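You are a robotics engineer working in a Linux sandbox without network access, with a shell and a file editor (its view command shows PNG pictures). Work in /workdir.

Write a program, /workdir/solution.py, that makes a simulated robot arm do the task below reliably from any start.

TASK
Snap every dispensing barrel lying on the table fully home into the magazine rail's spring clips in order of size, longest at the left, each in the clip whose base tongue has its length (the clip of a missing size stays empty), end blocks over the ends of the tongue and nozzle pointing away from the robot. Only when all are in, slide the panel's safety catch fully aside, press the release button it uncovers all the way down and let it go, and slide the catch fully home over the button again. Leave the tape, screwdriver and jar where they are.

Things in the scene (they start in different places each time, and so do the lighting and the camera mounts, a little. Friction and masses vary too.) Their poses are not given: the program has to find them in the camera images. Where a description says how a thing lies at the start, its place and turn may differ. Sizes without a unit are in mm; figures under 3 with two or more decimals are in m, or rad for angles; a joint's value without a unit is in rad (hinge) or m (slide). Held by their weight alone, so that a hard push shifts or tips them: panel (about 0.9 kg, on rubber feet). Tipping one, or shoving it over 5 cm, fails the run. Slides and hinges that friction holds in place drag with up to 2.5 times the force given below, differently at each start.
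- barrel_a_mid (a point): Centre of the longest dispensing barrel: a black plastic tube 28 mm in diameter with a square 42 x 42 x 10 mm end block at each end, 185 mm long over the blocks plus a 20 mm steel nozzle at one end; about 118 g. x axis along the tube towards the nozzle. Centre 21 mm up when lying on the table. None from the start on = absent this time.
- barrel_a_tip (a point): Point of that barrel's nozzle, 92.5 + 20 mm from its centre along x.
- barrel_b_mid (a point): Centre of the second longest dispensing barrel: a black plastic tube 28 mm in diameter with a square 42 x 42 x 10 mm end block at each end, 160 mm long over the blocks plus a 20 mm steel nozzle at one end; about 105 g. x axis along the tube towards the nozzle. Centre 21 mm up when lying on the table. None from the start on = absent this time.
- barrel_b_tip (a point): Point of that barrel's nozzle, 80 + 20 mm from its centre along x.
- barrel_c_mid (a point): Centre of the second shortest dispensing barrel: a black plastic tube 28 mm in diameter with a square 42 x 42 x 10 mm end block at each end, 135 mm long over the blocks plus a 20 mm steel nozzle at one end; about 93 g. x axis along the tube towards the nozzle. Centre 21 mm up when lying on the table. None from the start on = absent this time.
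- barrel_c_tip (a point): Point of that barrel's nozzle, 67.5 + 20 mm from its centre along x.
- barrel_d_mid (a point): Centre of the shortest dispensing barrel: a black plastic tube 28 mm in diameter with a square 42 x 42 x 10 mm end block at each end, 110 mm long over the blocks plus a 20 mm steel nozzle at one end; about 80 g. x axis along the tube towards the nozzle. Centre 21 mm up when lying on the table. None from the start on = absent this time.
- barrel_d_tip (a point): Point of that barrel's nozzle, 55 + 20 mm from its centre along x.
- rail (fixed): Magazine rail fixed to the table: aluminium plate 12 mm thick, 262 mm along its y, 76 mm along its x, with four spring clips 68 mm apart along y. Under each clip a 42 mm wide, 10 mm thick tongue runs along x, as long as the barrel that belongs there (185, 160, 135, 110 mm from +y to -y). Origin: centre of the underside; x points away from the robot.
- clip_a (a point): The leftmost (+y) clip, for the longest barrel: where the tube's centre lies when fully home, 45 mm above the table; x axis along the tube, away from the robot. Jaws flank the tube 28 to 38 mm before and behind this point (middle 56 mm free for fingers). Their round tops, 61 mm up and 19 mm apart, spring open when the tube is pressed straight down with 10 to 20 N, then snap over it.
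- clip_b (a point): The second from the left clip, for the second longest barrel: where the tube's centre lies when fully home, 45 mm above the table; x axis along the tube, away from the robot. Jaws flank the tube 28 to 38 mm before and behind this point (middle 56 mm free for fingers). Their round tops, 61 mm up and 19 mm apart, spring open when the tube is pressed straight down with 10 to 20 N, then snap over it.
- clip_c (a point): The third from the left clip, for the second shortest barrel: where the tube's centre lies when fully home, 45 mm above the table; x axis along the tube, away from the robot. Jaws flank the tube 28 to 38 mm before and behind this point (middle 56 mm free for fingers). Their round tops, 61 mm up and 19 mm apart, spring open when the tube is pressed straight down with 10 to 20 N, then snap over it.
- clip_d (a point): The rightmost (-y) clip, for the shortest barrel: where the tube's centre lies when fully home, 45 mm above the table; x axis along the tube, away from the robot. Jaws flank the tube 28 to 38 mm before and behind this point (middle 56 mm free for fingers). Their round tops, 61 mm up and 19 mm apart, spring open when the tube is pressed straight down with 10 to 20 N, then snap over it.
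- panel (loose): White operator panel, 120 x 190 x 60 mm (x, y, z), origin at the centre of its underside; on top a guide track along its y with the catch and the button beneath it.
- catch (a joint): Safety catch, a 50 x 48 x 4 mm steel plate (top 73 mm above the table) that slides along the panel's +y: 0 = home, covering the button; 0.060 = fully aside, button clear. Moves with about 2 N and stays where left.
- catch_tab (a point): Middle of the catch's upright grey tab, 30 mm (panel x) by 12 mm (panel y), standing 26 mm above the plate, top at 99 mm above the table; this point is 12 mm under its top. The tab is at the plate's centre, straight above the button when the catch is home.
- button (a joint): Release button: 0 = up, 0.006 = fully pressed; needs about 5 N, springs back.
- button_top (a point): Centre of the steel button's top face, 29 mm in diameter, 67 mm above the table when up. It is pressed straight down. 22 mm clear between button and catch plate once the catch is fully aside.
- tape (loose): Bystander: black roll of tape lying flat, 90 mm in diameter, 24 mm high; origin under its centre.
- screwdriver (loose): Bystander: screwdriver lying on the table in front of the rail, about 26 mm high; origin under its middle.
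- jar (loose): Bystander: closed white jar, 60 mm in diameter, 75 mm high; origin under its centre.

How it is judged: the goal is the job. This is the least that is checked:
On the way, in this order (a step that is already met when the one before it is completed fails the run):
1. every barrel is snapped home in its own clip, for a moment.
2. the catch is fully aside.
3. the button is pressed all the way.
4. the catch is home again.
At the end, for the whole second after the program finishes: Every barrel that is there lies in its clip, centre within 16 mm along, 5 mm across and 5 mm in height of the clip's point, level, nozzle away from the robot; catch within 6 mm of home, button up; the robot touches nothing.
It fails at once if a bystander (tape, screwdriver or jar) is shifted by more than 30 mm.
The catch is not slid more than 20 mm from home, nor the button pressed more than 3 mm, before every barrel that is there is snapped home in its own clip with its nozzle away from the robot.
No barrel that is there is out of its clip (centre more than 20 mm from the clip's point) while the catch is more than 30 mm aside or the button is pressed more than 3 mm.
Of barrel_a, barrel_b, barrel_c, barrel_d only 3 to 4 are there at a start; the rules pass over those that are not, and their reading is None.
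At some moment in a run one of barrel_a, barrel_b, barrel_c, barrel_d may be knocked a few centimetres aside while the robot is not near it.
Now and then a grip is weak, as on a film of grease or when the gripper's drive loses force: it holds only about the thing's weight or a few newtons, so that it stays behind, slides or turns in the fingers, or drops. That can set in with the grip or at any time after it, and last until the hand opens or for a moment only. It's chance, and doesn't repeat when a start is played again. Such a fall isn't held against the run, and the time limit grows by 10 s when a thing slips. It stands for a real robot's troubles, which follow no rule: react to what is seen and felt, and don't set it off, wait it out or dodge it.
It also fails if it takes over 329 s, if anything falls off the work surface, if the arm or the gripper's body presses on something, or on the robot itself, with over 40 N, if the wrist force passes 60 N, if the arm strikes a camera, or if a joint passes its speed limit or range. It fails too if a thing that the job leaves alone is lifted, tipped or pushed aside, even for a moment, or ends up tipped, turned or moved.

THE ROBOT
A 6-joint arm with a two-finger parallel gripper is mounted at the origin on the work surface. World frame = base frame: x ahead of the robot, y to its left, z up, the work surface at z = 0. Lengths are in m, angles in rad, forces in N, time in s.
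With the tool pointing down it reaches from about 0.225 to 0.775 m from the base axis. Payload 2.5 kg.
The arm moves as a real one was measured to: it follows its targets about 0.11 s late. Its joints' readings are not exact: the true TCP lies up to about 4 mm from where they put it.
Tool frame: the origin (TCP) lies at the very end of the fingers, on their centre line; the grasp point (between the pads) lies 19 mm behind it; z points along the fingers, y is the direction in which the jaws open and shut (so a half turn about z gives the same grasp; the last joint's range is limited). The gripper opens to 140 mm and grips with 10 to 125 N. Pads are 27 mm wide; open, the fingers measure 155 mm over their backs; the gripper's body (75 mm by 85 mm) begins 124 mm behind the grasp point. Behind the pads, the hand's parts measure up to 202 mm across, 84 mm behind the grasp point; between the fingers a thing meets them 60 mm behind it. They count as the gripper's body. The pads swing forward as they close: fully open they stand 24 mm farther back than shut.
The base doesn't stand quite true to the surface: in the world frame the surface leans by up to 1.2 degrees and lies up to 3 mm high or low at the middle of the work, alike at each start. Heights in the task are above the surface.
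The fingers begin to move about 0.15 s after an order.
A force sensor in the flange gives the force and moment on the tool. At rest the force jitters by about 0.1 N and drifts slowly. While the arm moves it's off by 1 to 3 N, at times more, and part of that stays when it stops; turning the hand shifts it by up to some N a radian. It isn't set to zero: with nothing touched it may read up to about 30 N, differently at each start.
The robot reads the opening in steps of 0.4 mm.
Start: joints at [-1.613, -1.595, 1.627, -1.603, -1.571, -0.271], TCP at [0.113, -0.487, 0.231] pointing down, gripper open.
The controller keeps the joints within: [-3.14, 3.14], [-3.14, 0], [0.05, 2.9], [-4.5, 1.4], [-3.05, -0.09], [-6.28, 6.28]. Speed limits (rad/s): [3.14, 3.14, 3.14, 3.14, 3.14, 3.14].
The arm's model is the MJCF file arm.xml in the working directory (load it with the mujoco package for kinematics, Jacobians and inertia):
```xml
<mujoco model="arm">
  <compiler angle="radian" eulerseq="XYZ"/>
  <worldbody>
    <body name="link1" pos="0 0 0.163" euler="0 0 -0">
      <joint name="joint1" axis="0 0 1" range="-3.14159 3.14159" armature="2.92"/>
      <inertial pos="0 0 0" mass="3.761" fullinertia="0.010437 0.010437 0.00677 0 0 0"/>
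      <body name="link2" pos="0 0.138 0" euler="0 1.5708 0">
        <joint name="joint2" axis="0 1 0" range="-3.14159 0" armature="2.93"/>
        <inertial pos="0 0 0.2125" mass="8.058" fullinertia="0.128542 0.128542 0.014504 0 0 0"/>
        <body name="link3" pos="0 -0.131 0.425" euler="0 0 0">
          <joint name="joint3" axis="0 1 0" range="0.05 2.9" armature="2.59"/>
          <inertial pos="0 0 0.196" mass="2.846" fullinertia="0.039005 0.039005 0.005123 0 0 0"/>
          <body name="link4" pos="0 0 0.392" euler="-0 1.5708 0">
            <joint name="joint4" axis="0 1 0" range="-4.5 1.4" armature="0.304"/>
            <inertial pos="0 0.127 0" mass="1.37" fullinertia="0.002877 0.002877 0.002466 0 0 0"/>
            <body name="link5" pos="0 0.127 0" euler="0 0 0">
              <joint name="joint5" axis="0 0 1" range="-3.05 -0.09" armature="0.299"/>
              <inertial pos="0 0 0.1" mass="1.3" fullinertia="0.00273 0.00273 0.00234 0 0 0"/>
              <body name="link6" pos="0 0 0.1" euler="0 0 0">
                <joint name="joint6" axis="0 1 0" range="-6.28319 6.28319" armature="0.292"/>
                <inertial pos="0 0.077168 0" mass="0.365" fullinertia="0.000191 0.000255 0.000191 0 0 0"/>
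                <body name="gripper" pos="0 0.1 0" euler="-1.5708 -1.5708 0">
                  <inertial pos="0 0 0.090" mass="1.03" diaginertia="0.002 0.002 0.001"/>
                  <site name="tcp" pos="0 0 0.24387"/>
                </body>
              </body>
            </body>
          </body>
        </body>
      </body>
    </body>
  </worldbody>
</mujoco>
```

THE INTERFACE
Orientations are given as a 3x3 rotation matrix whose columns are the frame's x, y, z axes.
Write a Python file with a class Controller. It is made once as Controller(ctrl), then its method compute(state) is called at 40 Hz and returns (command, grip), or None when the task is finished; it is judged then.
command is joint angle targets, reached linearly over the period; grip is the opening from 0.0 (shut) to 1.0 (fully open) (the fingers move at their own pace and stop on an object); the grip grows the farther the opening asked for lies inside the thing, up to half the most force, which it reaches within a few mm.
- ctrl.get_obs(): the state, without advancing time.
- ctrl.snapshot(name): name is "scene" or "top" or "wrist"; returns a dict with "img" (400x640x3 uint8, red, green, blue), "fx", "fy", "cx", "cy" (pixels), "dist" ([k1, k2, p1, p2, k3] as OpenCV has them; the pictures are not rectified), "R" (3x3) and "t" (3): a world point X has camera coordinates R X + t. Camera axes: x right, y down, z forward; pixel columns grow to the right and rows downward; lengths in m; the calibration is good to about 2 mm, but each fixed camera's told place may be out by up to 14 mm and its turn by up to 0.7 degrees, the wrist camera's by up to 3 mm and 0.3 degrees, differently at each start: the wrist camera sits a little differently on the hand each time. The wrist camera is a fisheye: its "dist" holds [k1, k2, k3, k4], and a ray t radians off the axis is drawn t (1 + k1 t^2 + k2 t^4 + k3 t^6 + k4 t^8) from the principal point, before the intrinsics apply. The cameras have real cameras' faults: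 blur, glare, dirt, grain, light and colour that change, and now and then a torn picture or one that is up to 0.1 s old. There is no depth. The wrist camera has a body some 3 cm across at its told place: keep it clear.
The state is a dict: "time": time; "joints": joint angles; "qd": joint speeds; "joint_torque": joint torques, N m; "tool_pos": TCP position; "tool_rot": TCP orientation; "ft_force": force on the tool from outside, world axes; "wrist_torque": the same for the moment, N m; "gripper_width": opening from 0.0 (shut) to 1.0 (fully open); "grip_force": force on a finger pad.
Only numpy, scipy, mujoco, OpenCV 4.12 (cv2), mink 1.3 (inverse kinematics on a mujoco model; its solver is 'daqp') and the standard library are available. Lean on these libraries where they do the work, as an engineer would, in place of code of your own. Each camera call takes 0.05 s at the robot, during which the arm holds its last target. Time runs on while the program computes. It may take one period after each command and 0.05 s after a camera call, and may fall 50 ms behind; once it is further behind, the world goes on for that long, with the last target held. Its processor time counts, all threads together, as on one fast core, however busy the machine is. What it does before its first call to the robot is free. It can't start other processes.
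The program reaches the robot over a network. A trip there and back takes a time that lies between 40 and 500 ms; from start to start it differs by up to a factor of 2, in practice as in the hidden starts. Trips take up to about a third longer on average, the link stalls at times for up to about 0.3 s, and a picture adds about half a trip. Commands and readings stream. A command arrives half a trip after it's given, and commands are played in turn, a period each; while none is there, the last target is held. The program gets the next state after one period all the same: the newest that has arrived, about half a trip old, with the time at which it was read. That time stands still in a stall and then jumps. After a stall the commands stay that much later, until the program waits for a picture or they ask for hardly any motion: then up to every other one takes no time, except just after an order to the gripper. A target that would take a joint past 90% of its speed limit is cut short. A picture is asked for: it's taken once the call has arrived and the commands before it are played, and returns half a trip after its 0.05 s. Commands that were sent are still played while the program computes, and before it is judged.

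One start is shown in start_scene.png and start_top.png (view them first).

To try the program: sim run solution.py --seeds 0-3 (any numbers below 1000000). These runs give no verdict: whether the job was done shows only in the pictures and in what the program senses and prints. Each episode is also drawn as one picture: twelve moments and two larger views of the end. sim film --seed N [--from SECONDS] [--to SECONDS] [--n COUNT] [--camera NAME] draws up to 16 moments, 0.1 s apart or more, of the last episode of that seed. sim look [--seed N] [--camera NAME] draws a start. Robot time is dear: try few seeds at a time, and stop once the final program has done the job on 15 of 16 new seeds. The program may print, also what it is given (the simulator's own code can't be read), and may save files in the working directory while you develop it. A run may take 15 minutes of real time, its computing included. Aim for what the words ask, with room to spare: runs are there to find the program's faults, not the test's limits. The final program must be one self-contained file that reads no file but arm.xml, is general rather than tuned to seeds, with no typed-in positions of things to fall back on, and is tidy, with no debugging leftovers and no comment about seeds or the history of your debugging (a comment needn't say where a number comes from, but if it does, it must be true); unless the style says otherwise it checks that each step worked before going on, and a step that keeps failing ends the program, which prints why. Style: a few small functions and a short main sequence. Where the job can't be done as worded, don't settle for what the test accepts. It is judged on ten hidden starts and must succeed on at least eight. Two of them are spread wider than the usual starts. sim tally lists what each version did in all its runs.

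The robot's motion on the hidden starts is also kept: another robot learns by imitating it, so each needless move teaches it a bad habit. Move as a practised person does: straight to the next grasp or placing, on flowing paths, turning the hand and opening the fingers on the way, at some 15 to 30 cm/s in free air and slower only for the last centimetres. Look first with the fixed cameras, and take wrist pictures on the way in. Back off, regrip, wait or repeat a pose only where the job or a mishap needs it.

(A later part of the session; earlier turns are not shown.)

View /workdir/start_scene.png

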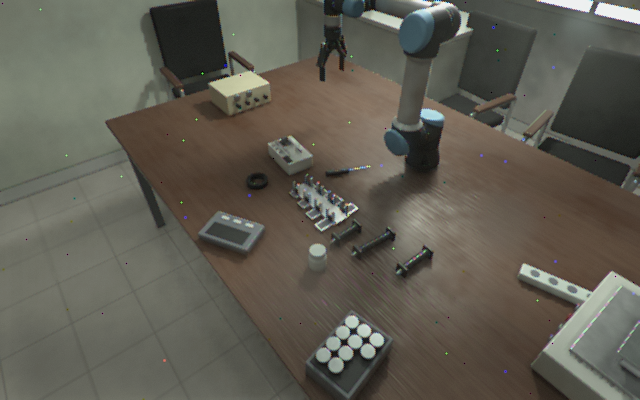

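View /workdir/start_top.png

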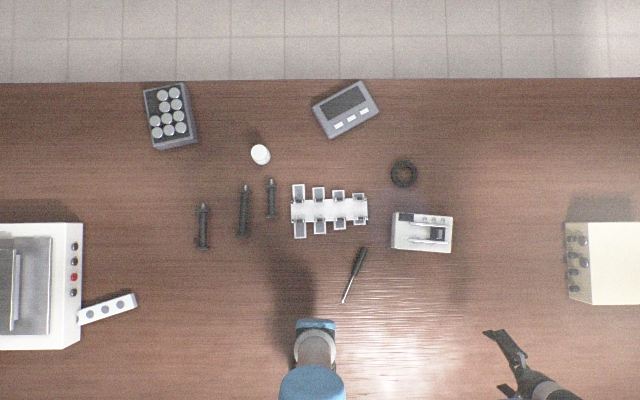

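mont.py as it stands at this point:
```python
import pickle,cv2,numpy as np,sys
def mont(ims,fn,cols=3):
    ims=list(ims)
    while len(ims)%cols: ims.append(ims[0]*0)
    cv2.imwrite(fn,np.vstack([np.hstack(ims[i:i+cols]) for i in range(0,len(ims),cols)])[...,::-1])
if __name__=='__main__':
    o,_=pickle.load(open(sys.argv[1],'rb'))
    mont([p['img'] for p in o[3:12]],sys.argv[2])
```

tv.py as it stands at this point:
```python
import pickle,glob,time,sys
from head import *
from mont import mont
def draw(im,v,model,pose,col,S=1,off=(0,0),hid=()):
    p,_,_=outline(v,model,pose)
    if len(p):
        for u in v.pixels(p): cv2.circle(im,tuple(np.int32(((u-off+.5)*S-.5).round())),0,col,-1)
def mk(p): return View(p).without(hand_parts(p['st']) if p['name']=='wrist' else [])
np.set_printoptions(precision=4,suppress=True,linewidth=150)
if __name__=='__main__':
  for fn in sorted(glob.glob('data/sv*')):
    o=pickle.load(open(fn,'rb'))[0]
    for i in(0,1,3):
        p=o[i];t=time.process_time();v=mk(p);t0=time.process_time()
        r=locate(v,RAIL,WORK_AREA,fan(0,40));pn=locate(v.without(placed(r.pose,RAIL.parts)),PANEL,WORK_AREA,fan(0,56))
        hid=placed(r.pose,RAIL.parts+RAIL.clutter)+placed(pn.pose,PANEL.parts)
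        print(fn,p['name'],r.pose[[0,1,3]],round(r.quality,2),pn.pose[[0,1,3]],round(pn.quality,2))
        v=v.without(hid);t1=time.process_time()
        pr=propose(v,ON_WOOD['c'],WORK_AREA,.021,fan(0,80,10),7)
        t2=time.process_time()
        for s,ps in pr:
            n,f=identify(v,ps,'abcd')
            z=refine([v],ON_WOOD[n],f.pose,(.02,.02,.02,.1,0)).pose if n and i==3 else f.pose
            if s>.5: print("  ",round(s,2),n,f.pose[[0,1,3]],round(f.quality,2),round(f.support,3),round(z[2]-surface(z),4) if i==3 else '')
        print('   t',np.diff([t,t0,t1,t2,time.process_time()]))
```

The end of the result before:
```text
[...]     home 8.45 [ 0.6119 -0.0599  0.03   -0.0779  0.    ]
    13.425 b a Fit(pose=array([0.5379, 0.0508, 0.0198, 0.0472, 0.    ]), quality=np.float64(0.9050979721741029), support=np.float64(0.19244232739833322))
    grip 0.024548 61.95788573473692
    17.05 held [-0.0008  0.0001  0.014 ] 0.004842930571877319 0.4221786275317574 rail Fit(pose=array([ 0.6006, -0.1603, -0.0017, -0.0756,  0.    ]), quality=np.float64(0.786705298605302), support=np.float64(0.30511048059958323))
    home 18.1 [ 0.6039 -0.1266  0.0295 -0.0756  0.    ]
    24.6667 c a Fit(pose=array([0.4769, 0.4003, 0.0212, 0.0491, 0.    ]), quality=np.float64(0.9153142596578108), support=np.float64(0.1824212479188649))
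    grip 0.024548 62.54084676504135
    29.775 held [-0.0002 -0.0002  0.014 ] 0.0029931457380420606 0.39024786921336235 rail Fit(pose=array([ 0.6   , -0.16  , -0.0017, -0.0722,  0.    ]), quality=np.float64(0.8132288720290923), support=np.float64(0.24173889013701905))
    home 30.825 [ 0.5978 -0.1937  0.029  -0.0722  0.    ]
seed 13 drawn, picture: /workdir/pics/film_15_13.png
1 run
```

```bash
cd /workdir; cat > rl.py <<'E'
import pickle,numpy as np,sys,glob,os
from mont import mont
np.set_printoptions(precision=4,suppress=True,linewidth=170)
def load(fn):
    if not os.path.exists(fn): fn=glob.glob('data/run_*%s*.pkl'%fn)[0]
    f=open(fn,'rb');S=[];L=[]
    while True:
        try:k,v=pickle.load(f)
        except Exception:break
        (S if k=='shot' else L).append(v)
    return S,L
if __name__=='__main__':
    S,L=load(sys.argv[1])
    if len(sys.argv)==3:
        import cv2
        ims=[cv2.putText(p['img'].copy(),'%d %.1f'%(i,p['st']['time']),(5,20),0,.7,(0,255,0),2) for i,p in enumerate(S)]
        mont(ims,sys.argv[2],3)
    else:
        a,b,n=map(float,sys.argv[2:5]);L=[l for l in L if a<=l[0]['time']<=b];f0=L[0][0]['ft_force']
        for s,t,g in L[::int(n)]: print('%.2f'%s['time'],(t[:3]*1e3).round(1),(s['tool_pos']*1e3).round(1),(s['ft_force']-f0).round(1),'%.1f %.0f'%(s['gripper_width']*140,s['grip_force']))
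E
python rl.py 1807 a.png; python rl.py 1807 8.3 11.5 2;echo; python rl.py 1807 30.7 33 2
```

View /workdir/a.png

View /workdir/pics/film_15_13.png

```text
8.30 [611.9 -59.9  62. ] [611.6 -59.8  62.4] [0. 0. 0.] 24.5 62
8.35 [611.9 -59.9  62. ] [611.7 -59.8  62. ] [-0.1 -0.6  0.2] 24.5 62
8.40 [611.9 -59.9  62. ] [611.7 -59.9  61.9] [ 0.1 -0.6  0.4] 24.5 62
8.45 [611.9 -59.9  62. ] [611.8 -59.9  61.8] [ 0.3 -0.8  0.6] 24.5 62
8.50 [611.9 -59.9  62. ] [611.8 -59.9  61.8] [ 0.2 -0.7  0.4] 24.5 62
8.55 [611.9 -59.9  61.8] [611.8 -59.9  61.8] [ 0.4 -0.7  0.6] 24.5 62
8.60 [611.9 -59.9  61.5] [611.8 -59.9  61.8] [ 0.3 -0.8  0.6] 24.5 62
8.65 [611.9 -59.9  60.8] [611.8 -59.9  61.8] [ 0.3 -0.6  0.7] 24.5 62
8.70 [611.9 -59.9  60. ] [611.8 -59.9  61.7] [ 0.4 -1.1  0.8] 24.5 62
8.75 [611.9 -59.9  59. ] [611.8 -59.9  61.4] [ 0.2 -1.3  1.3] 24.5 62
8.80 [611.9 -59.9  58. ] [611.9 -59.9  60.9] [-0.2 -0.9  0.7] 24.5 62
8.85 [611.9 -59.9  57. ] [611.9 -59.9  60.2] [ 0.1 -0.8  1. ] 24.5 62
8.90 [611.9 -59.9  56. ] [611.8 -59.9  59.3] [-0.6 -1.1  0.9] 24.5 62
8.95 [611.9 -59.9  55. ] [611.8 -59.9  58.3] [-0.5 -1.1  0.3] 24.5 62
9.00 [611.9 -59.9  54. ] [611.8 -59.9  57.3] [-0.  -0.8  0.8] 24.5 62
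9.05 [611.9 -59.9  53. ] [611.8 -59.9  56.3] [ 0.5 -0.5  0.4] 24.5 62
9.10 [611.9 -59.9  52. ] [611.8 -59.9  55.3] [-0.3 -0.6  1.3] 24.5 62
9.15 [611.9 -59.9  51. ] [611.9 -59.8  54.4] [-0.3  0.1  3.1] 24.5 62
9.20 [611.9 -59.9  50. ] [612.  -59.7  53.6] [-0.5  1.4  3.5] 24.5 62
9.25 [611.9 -59.9  49. ] [612.1 -59.6  52.7] [-0.3  1.7  5.2] 24.5 62
9.30 [611.9 -59.9  48. ] [612.2 -59.6  51.8] [-0.5  1.4  6.4] 24.5 62
9.35 [611.9 -59.9  47. ] [612.3 -59.6  50.9] [-0.5  1.6  7.6] 24.5 62
9.40 [611.9 -59.9  46. ] [612.4 -59.6  50. ] [-0.5  2.1  7.9] 24.5 62
9.45 [611.9 -59.9  45. ] [612.4 -59.5  49.1] [-0.3  2.3  8.4] 24.5 62
9.50 [611.9 -59.9  44. ] [612.4 -59.5  48.1] [0.  1.8 8.2] 24.5 62
9.55 [611.9 -59.9  43. ] [612.4 -59.5  47.1] [0.5 1.8 7.8] 24.5 62
9.60 [611.9 -59.9  42. ] [612.4 -59.5  46.1] [0.5 2.2 7.9] 24.5 62
9.65 [611.9 -59.9  41. ] [612.4 -59.5  45. ] [0.8 2.3 6.9] 24.5 62
9.70 [611.9 -59.9  40. ] [612.3 -59.5  43.9] [1.  1.8 6.4] 24.5 62
9.75 [611.9 -59.9  39. ] [612.3 -59.4  42.9] [0.7 2.1 5.4] 24.5 62
9.80 [611.9 -59.9  38. ] [612.2 -59.4  41.8] [0.6 2.  4.9] 24.5 62
9.85 [611.9 -59.9  37. ] [612.1 -59.4  40.7] [0.7 2.3 3.4] 24.5 62
9.90 [611.9 -59.9  36. ] [612.1 -59.4  39.6] [1.  2.3 2.2] 24.5 62
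9.95 [611.9 -59.9  35.2] [612.  -59.4  38.5] [0.6 2.4 1.2] 24.5 62
10.00 [611.9 -59.9  34.7] [611.9 -59.3  37.4] [0.5 2.1 0.4] 24.5 62
10.05 [611.9 -59.9  34.3] [611.8 -59.3  36.3] [ 0.4  2.  -0.8] 24.5 62
10.10 [611.9 -59.9  34.1] [611.8 -59.3  35.4] [ 0.4  2.1 -1. ] 24.5 62
10.15 [611.9 -59.9  33.9] [611.7 -59.3  34.7] [ 0.6  2.  -1.6] 24.5 61
10.20 [611.9 -59.9  33.7] [611.7 -59.3  34.2] [ 0.3  2.3 -2.2] 24.5 61
10.25 [611.9 -59.9  33.5] [611.7 -59.3  33.8] [ 0.4  2.3 -1.6] 24.5 61
10.30 [611.9 -59.9  33.3] [611.7 -59.3  33.6] [ 0.1  2.4 -1.9] 24.5 61
10.35 [611.9 -59.9  33.1] [611.7 -59.3  33.4] [ 0.   2.4 -1.9] 24.5 61
10.40 [611.9 -59.9  32.9] [611.7 -59.3  33.1] [ 0.1  2.3 -1.8] 24.5 61
10.45 [611.9 -59.9  32.7] [611.7 -59.3  32.9] [ 0.1  2.3 -1.8] 24.5 61
10.50 [611.9 -59.9  32.5] [611.7 -59.3  32.8] [-0.1  2.1 -1.5] 24.5 61
10.55 [611.9 -59.9  32.3] [611.7 -59.3  32.5] [-0.1  2.1 -1.6] 24.5 61
10.60 [611.9 -59.9  32.1] [611.7 -59.3  32.3] [ 0.3  1.6 -1.7] 24.5 61
10.65 [611.9 -59.9  31.9] [611.7 -59.3  32.2] [ 0.2  1.9 -1.7] 24.5 61
10.70 [611.9 -59.9  31.7] [611.7 -59.3  32. ] [ 0.4  2.  -1.4] 24.5 61
10.75 [611.9 -59.9  31.5] [611.7 -59.3  31.8] [ 0.5  1.8 -1.7] 24.5 61
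10.80 [611.9 -59.9  31.3] [611.7 -59.3  31.6] [ 0.2  2.  -2.1] 24.5 61
10.85 [611.9 -59.9  31.1] [611.7 -59.3  31.4] [ 0.6  2.4 -1.6] 24.5 61
10.90 [611.9 -59.9  30.9] [611.7 -59.3  31.2] [ 0.3  2.  -1.6] 24.5 61
10.95 [611.9 -59.9  30.7] [611.7 -59.3  31. ] [ 0.7  2.4 -1. ] 24.5 61
11.00 [611.9 -59.9  30.5] [611.7 -59.3  30.8] [ 0.6  2.4 -1.2] 24.5 61
11.05 [611.9 -59.9  30.3] [611.7 -59.3  30.6] [ 0.1  2.1 -1.1] 24.5 61
11.10 [611.9 -59.9  30.1] [611.7 -59.4  30.5] [-0.5  2.2  1.2] 24.5 62
11.15 [611.9 -59.9  29.9] [611.8 -59.4  30.4] [-1.6  2.7  3.8] 24.5 62
11.20 [611.9 -59.9  29.7] [611.8 -59.4  30.4] [-2.6  2.6  5.9] 24.5 62
11.25 [611.9 -59.9  29.5] [611.8 -59.4  30.3] [-3.7  2.9  8.5] 24.5 62
11.30 [611.9 -59.9  29.3] [611.9 -59.4  30.3] [-4.4  3.2 10.7] 24.5 62
11.35 [611.9 -59.9  29.2] [612.  -59.5  30.2] [-5.   3.4 12.7] 24.5 63
11.40 [611.9 -59.9  29.2] [612.  -59.5  30.2] [-5.6  3.5 14.5] 24.5 63
11.45 [611.9 -59.9  29.2] [612.1 -59.5  30.1] [-6.8  3.6 16.7] 24.5 63
11.50 [611.9 -59.9  29.2] [612.1 -59.5  30.1] [-6.7  3.5 16.5] 24.5 63

30.70 [ 597.8 -193.7   61. ] [ 598.2 -194.1   62.9] [0. 0. 0.] 24.5 64
30.75 [ 597.8 -193.7   61. ] [ 598.4 -194.2   62.8] [-1.2  0.3  1.6] 24.5 64
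30.80 [ 597.8 -193.7   61. ] [ 598.4 -194.2   62.8] [-1.2  0.3  1.4] 24.5 64
30.85 [ 597.8 -193.7   61. ] [ 598.4 -194.2   62.8] [-1.5  0.5  1.5] 24.5 64
30.90 [ 597.8 -193.7   61. ] [ 598.4 -194.2   62.8] [-1.6  0.5  1.6] 24.5 64
30.95 [ 597.8 -193.7   60.7] [ 598.4 -194.2   62.8] [-1.3  0.6  1.4] 24.5 64
31.00 [ 597.8 -193.7   60.2] [ 598.4 -194.2   62.8] [-1.3  0.6  1.7] 24.5 64
31.05 [ 597.8 -193.7   59.5] [ 598.4 -194.2   62.7] [-1.5  0.6  2.2] 24.5 64
31.10 [ 597.8 -193.7   58.5] [ 598.4 -194.2   62.6] [-1.4  1.   3.9] 24.5 65
31.15 [ 597.8 -193.7   57.5] [ 598.6 -194.2   62.2] [0.7 0.3 2.6] 24.5 65
31.20 [ 597.8 -193.7   56.5] [ 598.8 -194.3   61.7] [2.8 0.1 2.5] 24.5 65
31.25 [ 597.8 -193.7   55.5] [ 599.1 -194.3   61.1] [3.4 0.2 4.4] 24.5 65
31.30 [ 597.8 -193.7   54.5] [ 599.3 -194.4   60.4] [ 5.5 -0.7  4.1] 24.5 65
31.35 [ 597.8 -193.7   53.5] [ 599.6 -194.4   59.6] [ 5.8 -0.7  5.3] 24.5 66
31.40 [ 597.8 -193.7   52.5] [ 599.7 -194.5   58.7] [ 7.  -1.   4.2] 24.5 66
31.45 [ 597.8 -193.7   51.5] [ 599.6 -194.6   57.7] [ 3.8  0.3 11.8] 24.5 67
31.50 [ 597.8 -193.7   50.5] [ 599.7 -194.6   57. ] [ 0.8  2.4 18. ] 24.5 68
31.55 [ 597.8 -193.7   49.5] [ 599.9 -194.5   56.4] [ 0.6  2.9 19.6] 24.5 68
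31.60 [ 597.8 -193.7   48.5] [ 600.1 -194.7   55.7] [ 0.4  1.9 23.7] 24.5 69
31.65 [ 597.8 -193.7   47.5] [ 600.3 -194.8   55.1] [-0.   2.2 29.3] 24.5 70
31.70 [ 597.8 -193.7   46.5] [ 600.5 -194.9   54.4] [ 2.2  2.3 29.7] 24.5 70
31.75 [ 597.8 -193.7   45.5] [ 600.7 -194.9   53.6] [ 5.7  2.3 21.6] 24.5 69
31.80 [ 597.8 -193.7   44.5] [ 601.  -194.9   52.8] [ 7.6  3.2 24.6] 24.5 70
31.85 [ 597.8 -193.7   43.5] [ 601.2 -194.9   51.8] [ 7.6  2.2 23.9] 24.5 70
31.90 [ 597.8 -193.7   42.5] [ 601.3 -194.8   50.6] [10.9  2.  16.8] 24.5 70
31.95 [ 597.8 -193.7   41.5] [ 601.1 -194.7   49.3] [11.1  1.7 13.2] 24.5 71
32.00 [ 597.8 -193.7   40.5] [ 600.9 -194.6   48. ] [10.   1.8  9.7] 24.5 71
32.05 [ 597.8 -193.7   39.5] [ 600.4 -194.4   46.5] [8.7 1.3 9.2] 24.5 72
32.10 [ 597.8 -193.7   38.5] [ 598.7 -193.8   43.8] [  3.1   0.7 -22.3] 24.5 68
32.15 [ 597.8 -193.7   37.5] [ 597.8 -193.5   41.4] [  1.    0.4 -21.6] 24.5 69
32.20 [ 597.8 -193.7   36.5] [ 597.3 -193.5   39.9] [ -1.9   0.3 -17.5] 24.5 69
32.25 [ 597.8 -193.7   35.5] [ 597.2 -193.6   39. ] [-7.8  2.1 -5.9] 24.5 70
32.30 [ 597.8 -193.7   34.7] [ 597.2 -193.7   38.6] [-12.2   4.    3.1] 24.5 71
32.35 [ 597.8 -193.7   34. ] [ 597.3 -193.8   38.1] [-17.1   5.5  11.2] 24.5 71
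32.40 [ 597.8 -193.7   34. ] [ 597.3 -193.9   37.7] [-21.9   6.8  19.6] 24.5 72
32.45 [ 597.8 -193.7   34. ] [ 597.3 -194.    37.3] [-25.7   8.   27. ] 24.5 73
32.50 [ 597.8 -193.7   34. ] [ 597.3 -194.1   37.1] [-28.    8.8  31.3] 24.5 73
```

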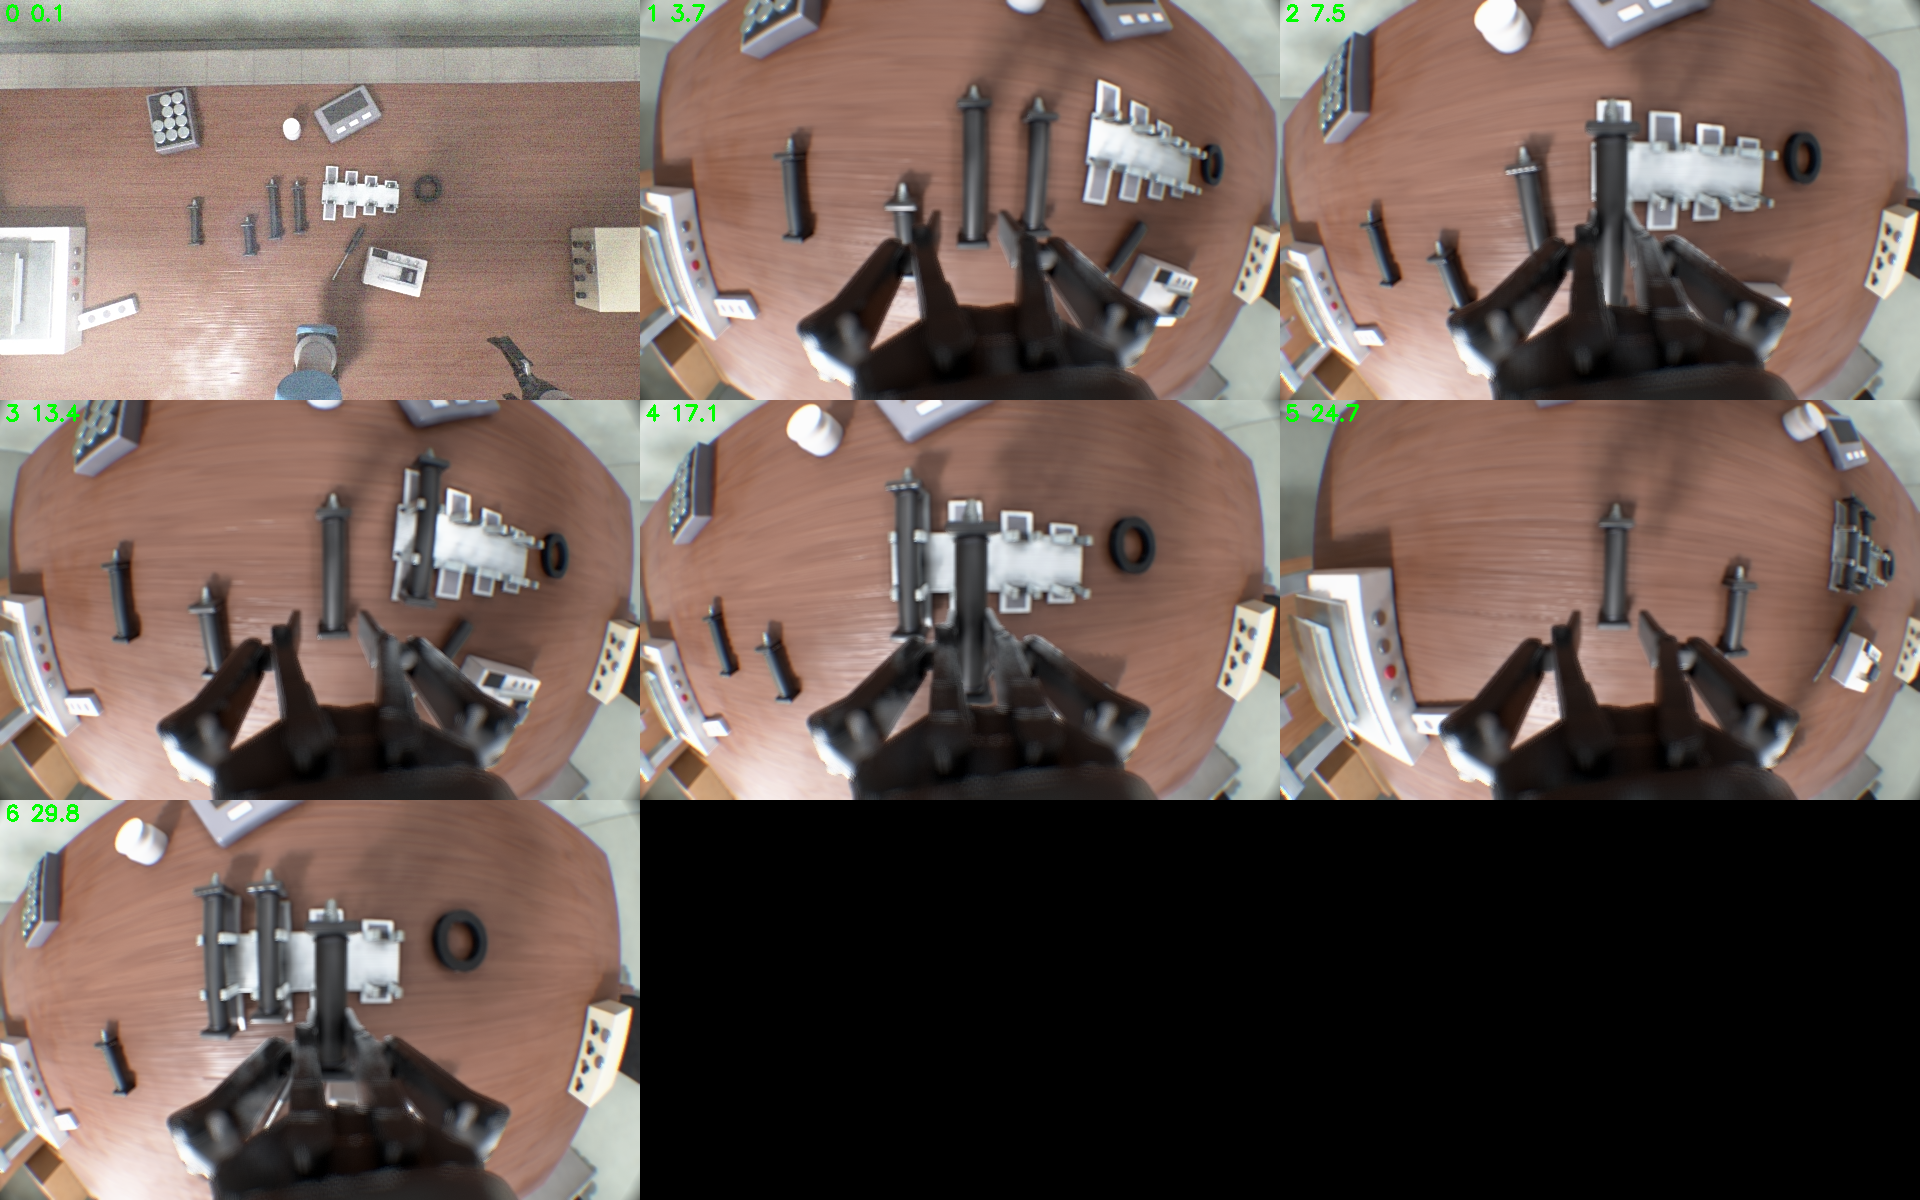

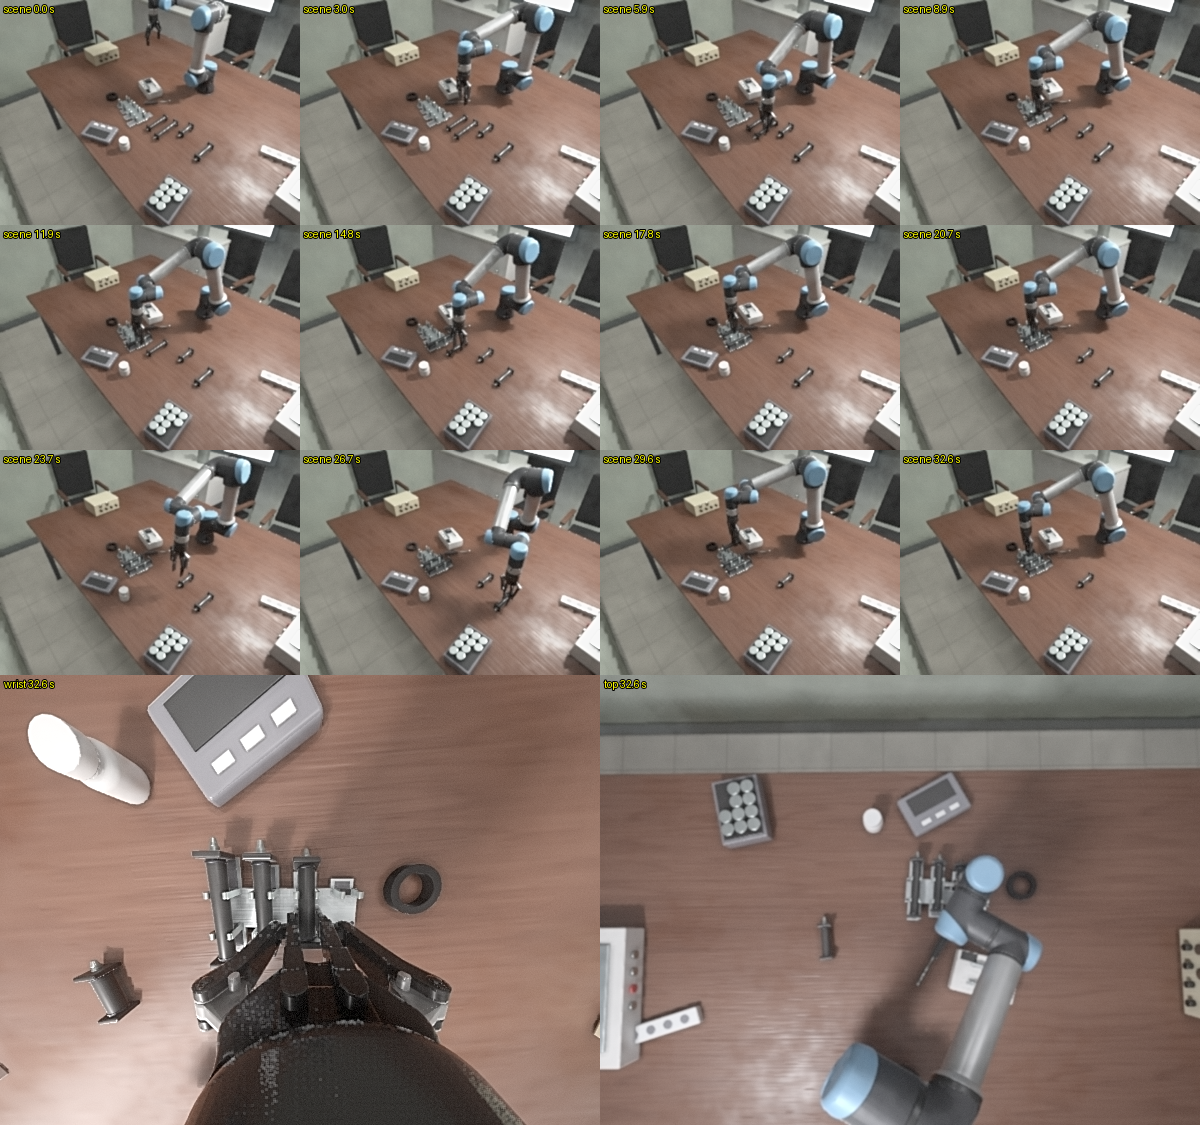

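```bash
cd /workdir; cat > hm.py <<'E'
from tv import *
from rl import load
S,L=load('1807');ims=[]
o=pickle.load(open('data/fly_1.pkl','rb'))[0]
for p in (S[3],S[2],o[4],o[11]):
    v=mk(p);im=cv2.resize(np.uint8(255*(p['img'][100:400,130:510]/255.)**.6),None,fx=2.5,fy=2.5)
    for part in hand_parts(p['st']):
        order=hull_of(v,part,0)[0];q=part[order];pts=np.vstack([np.linspace(a,b,20) for a,b in zip(q,q[1:])])
        cv2.polylines(im,[np.int32((v.pixels(pts)-(130,100))*2.5)],True,(0,255,0))
    ims.append(im)
mont(ims,'a.png',2)
v=mk(S[3]);_,ps=propose(v,ON_WOOD['b'],around(np.array([.55,.05]),.03),.021,[.04])[0];print(ps)
for n in 'abc':
    g=slide_along(v,ON_WOOD[n],refine([v],TUBE,ps,rounds=1).pose);print(n,g,refine([v],ON_WOOD[n],g.pose))
E
python hm.py
```

View /workdir/a.png

```text
[0.555  0.05   0.0198 0.04   0.    ]
a Fit(pose=array([0.5378, 0.0508, 0.0198, 0.0378, 0.    ]), quality=np.float64(0.899244191426998), support=np.float64(0.20518936267649618)) Fit(pose=array([0.5379, 0.0508, 0.0198, 0.0473, 0.    ]), quality=np.float64(0.904381100084424), support=np.float64(0.19216919913216554))
b Fit(pose=array([0.5498, 0.0513, 0.0198, 0.0378, 0.    ]), quality=np.float64(0.8723983854890577), support=np.float64(0.188486955810134)) Fit(pose=array([0.5504, 0.0514, 0.0198, 0.0475, 0.    ]), quality=np.float64(0.8798828427699867), support=np.float64(0.18571466015198487))
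c Fit(pose=array([0.5618, 0.0517, 0.0198, 0.0378, 0.    ]), quality=np.float64(0.8147733185578805), support=np.float64(0.15429567450353154)) Fit(pose=array([0.5628, 0.0519, 0.0198, 0.0502, 0.    ]), quality=np.float64(0.7126309623155878), support=np.float64(0.1322428970594936))
```

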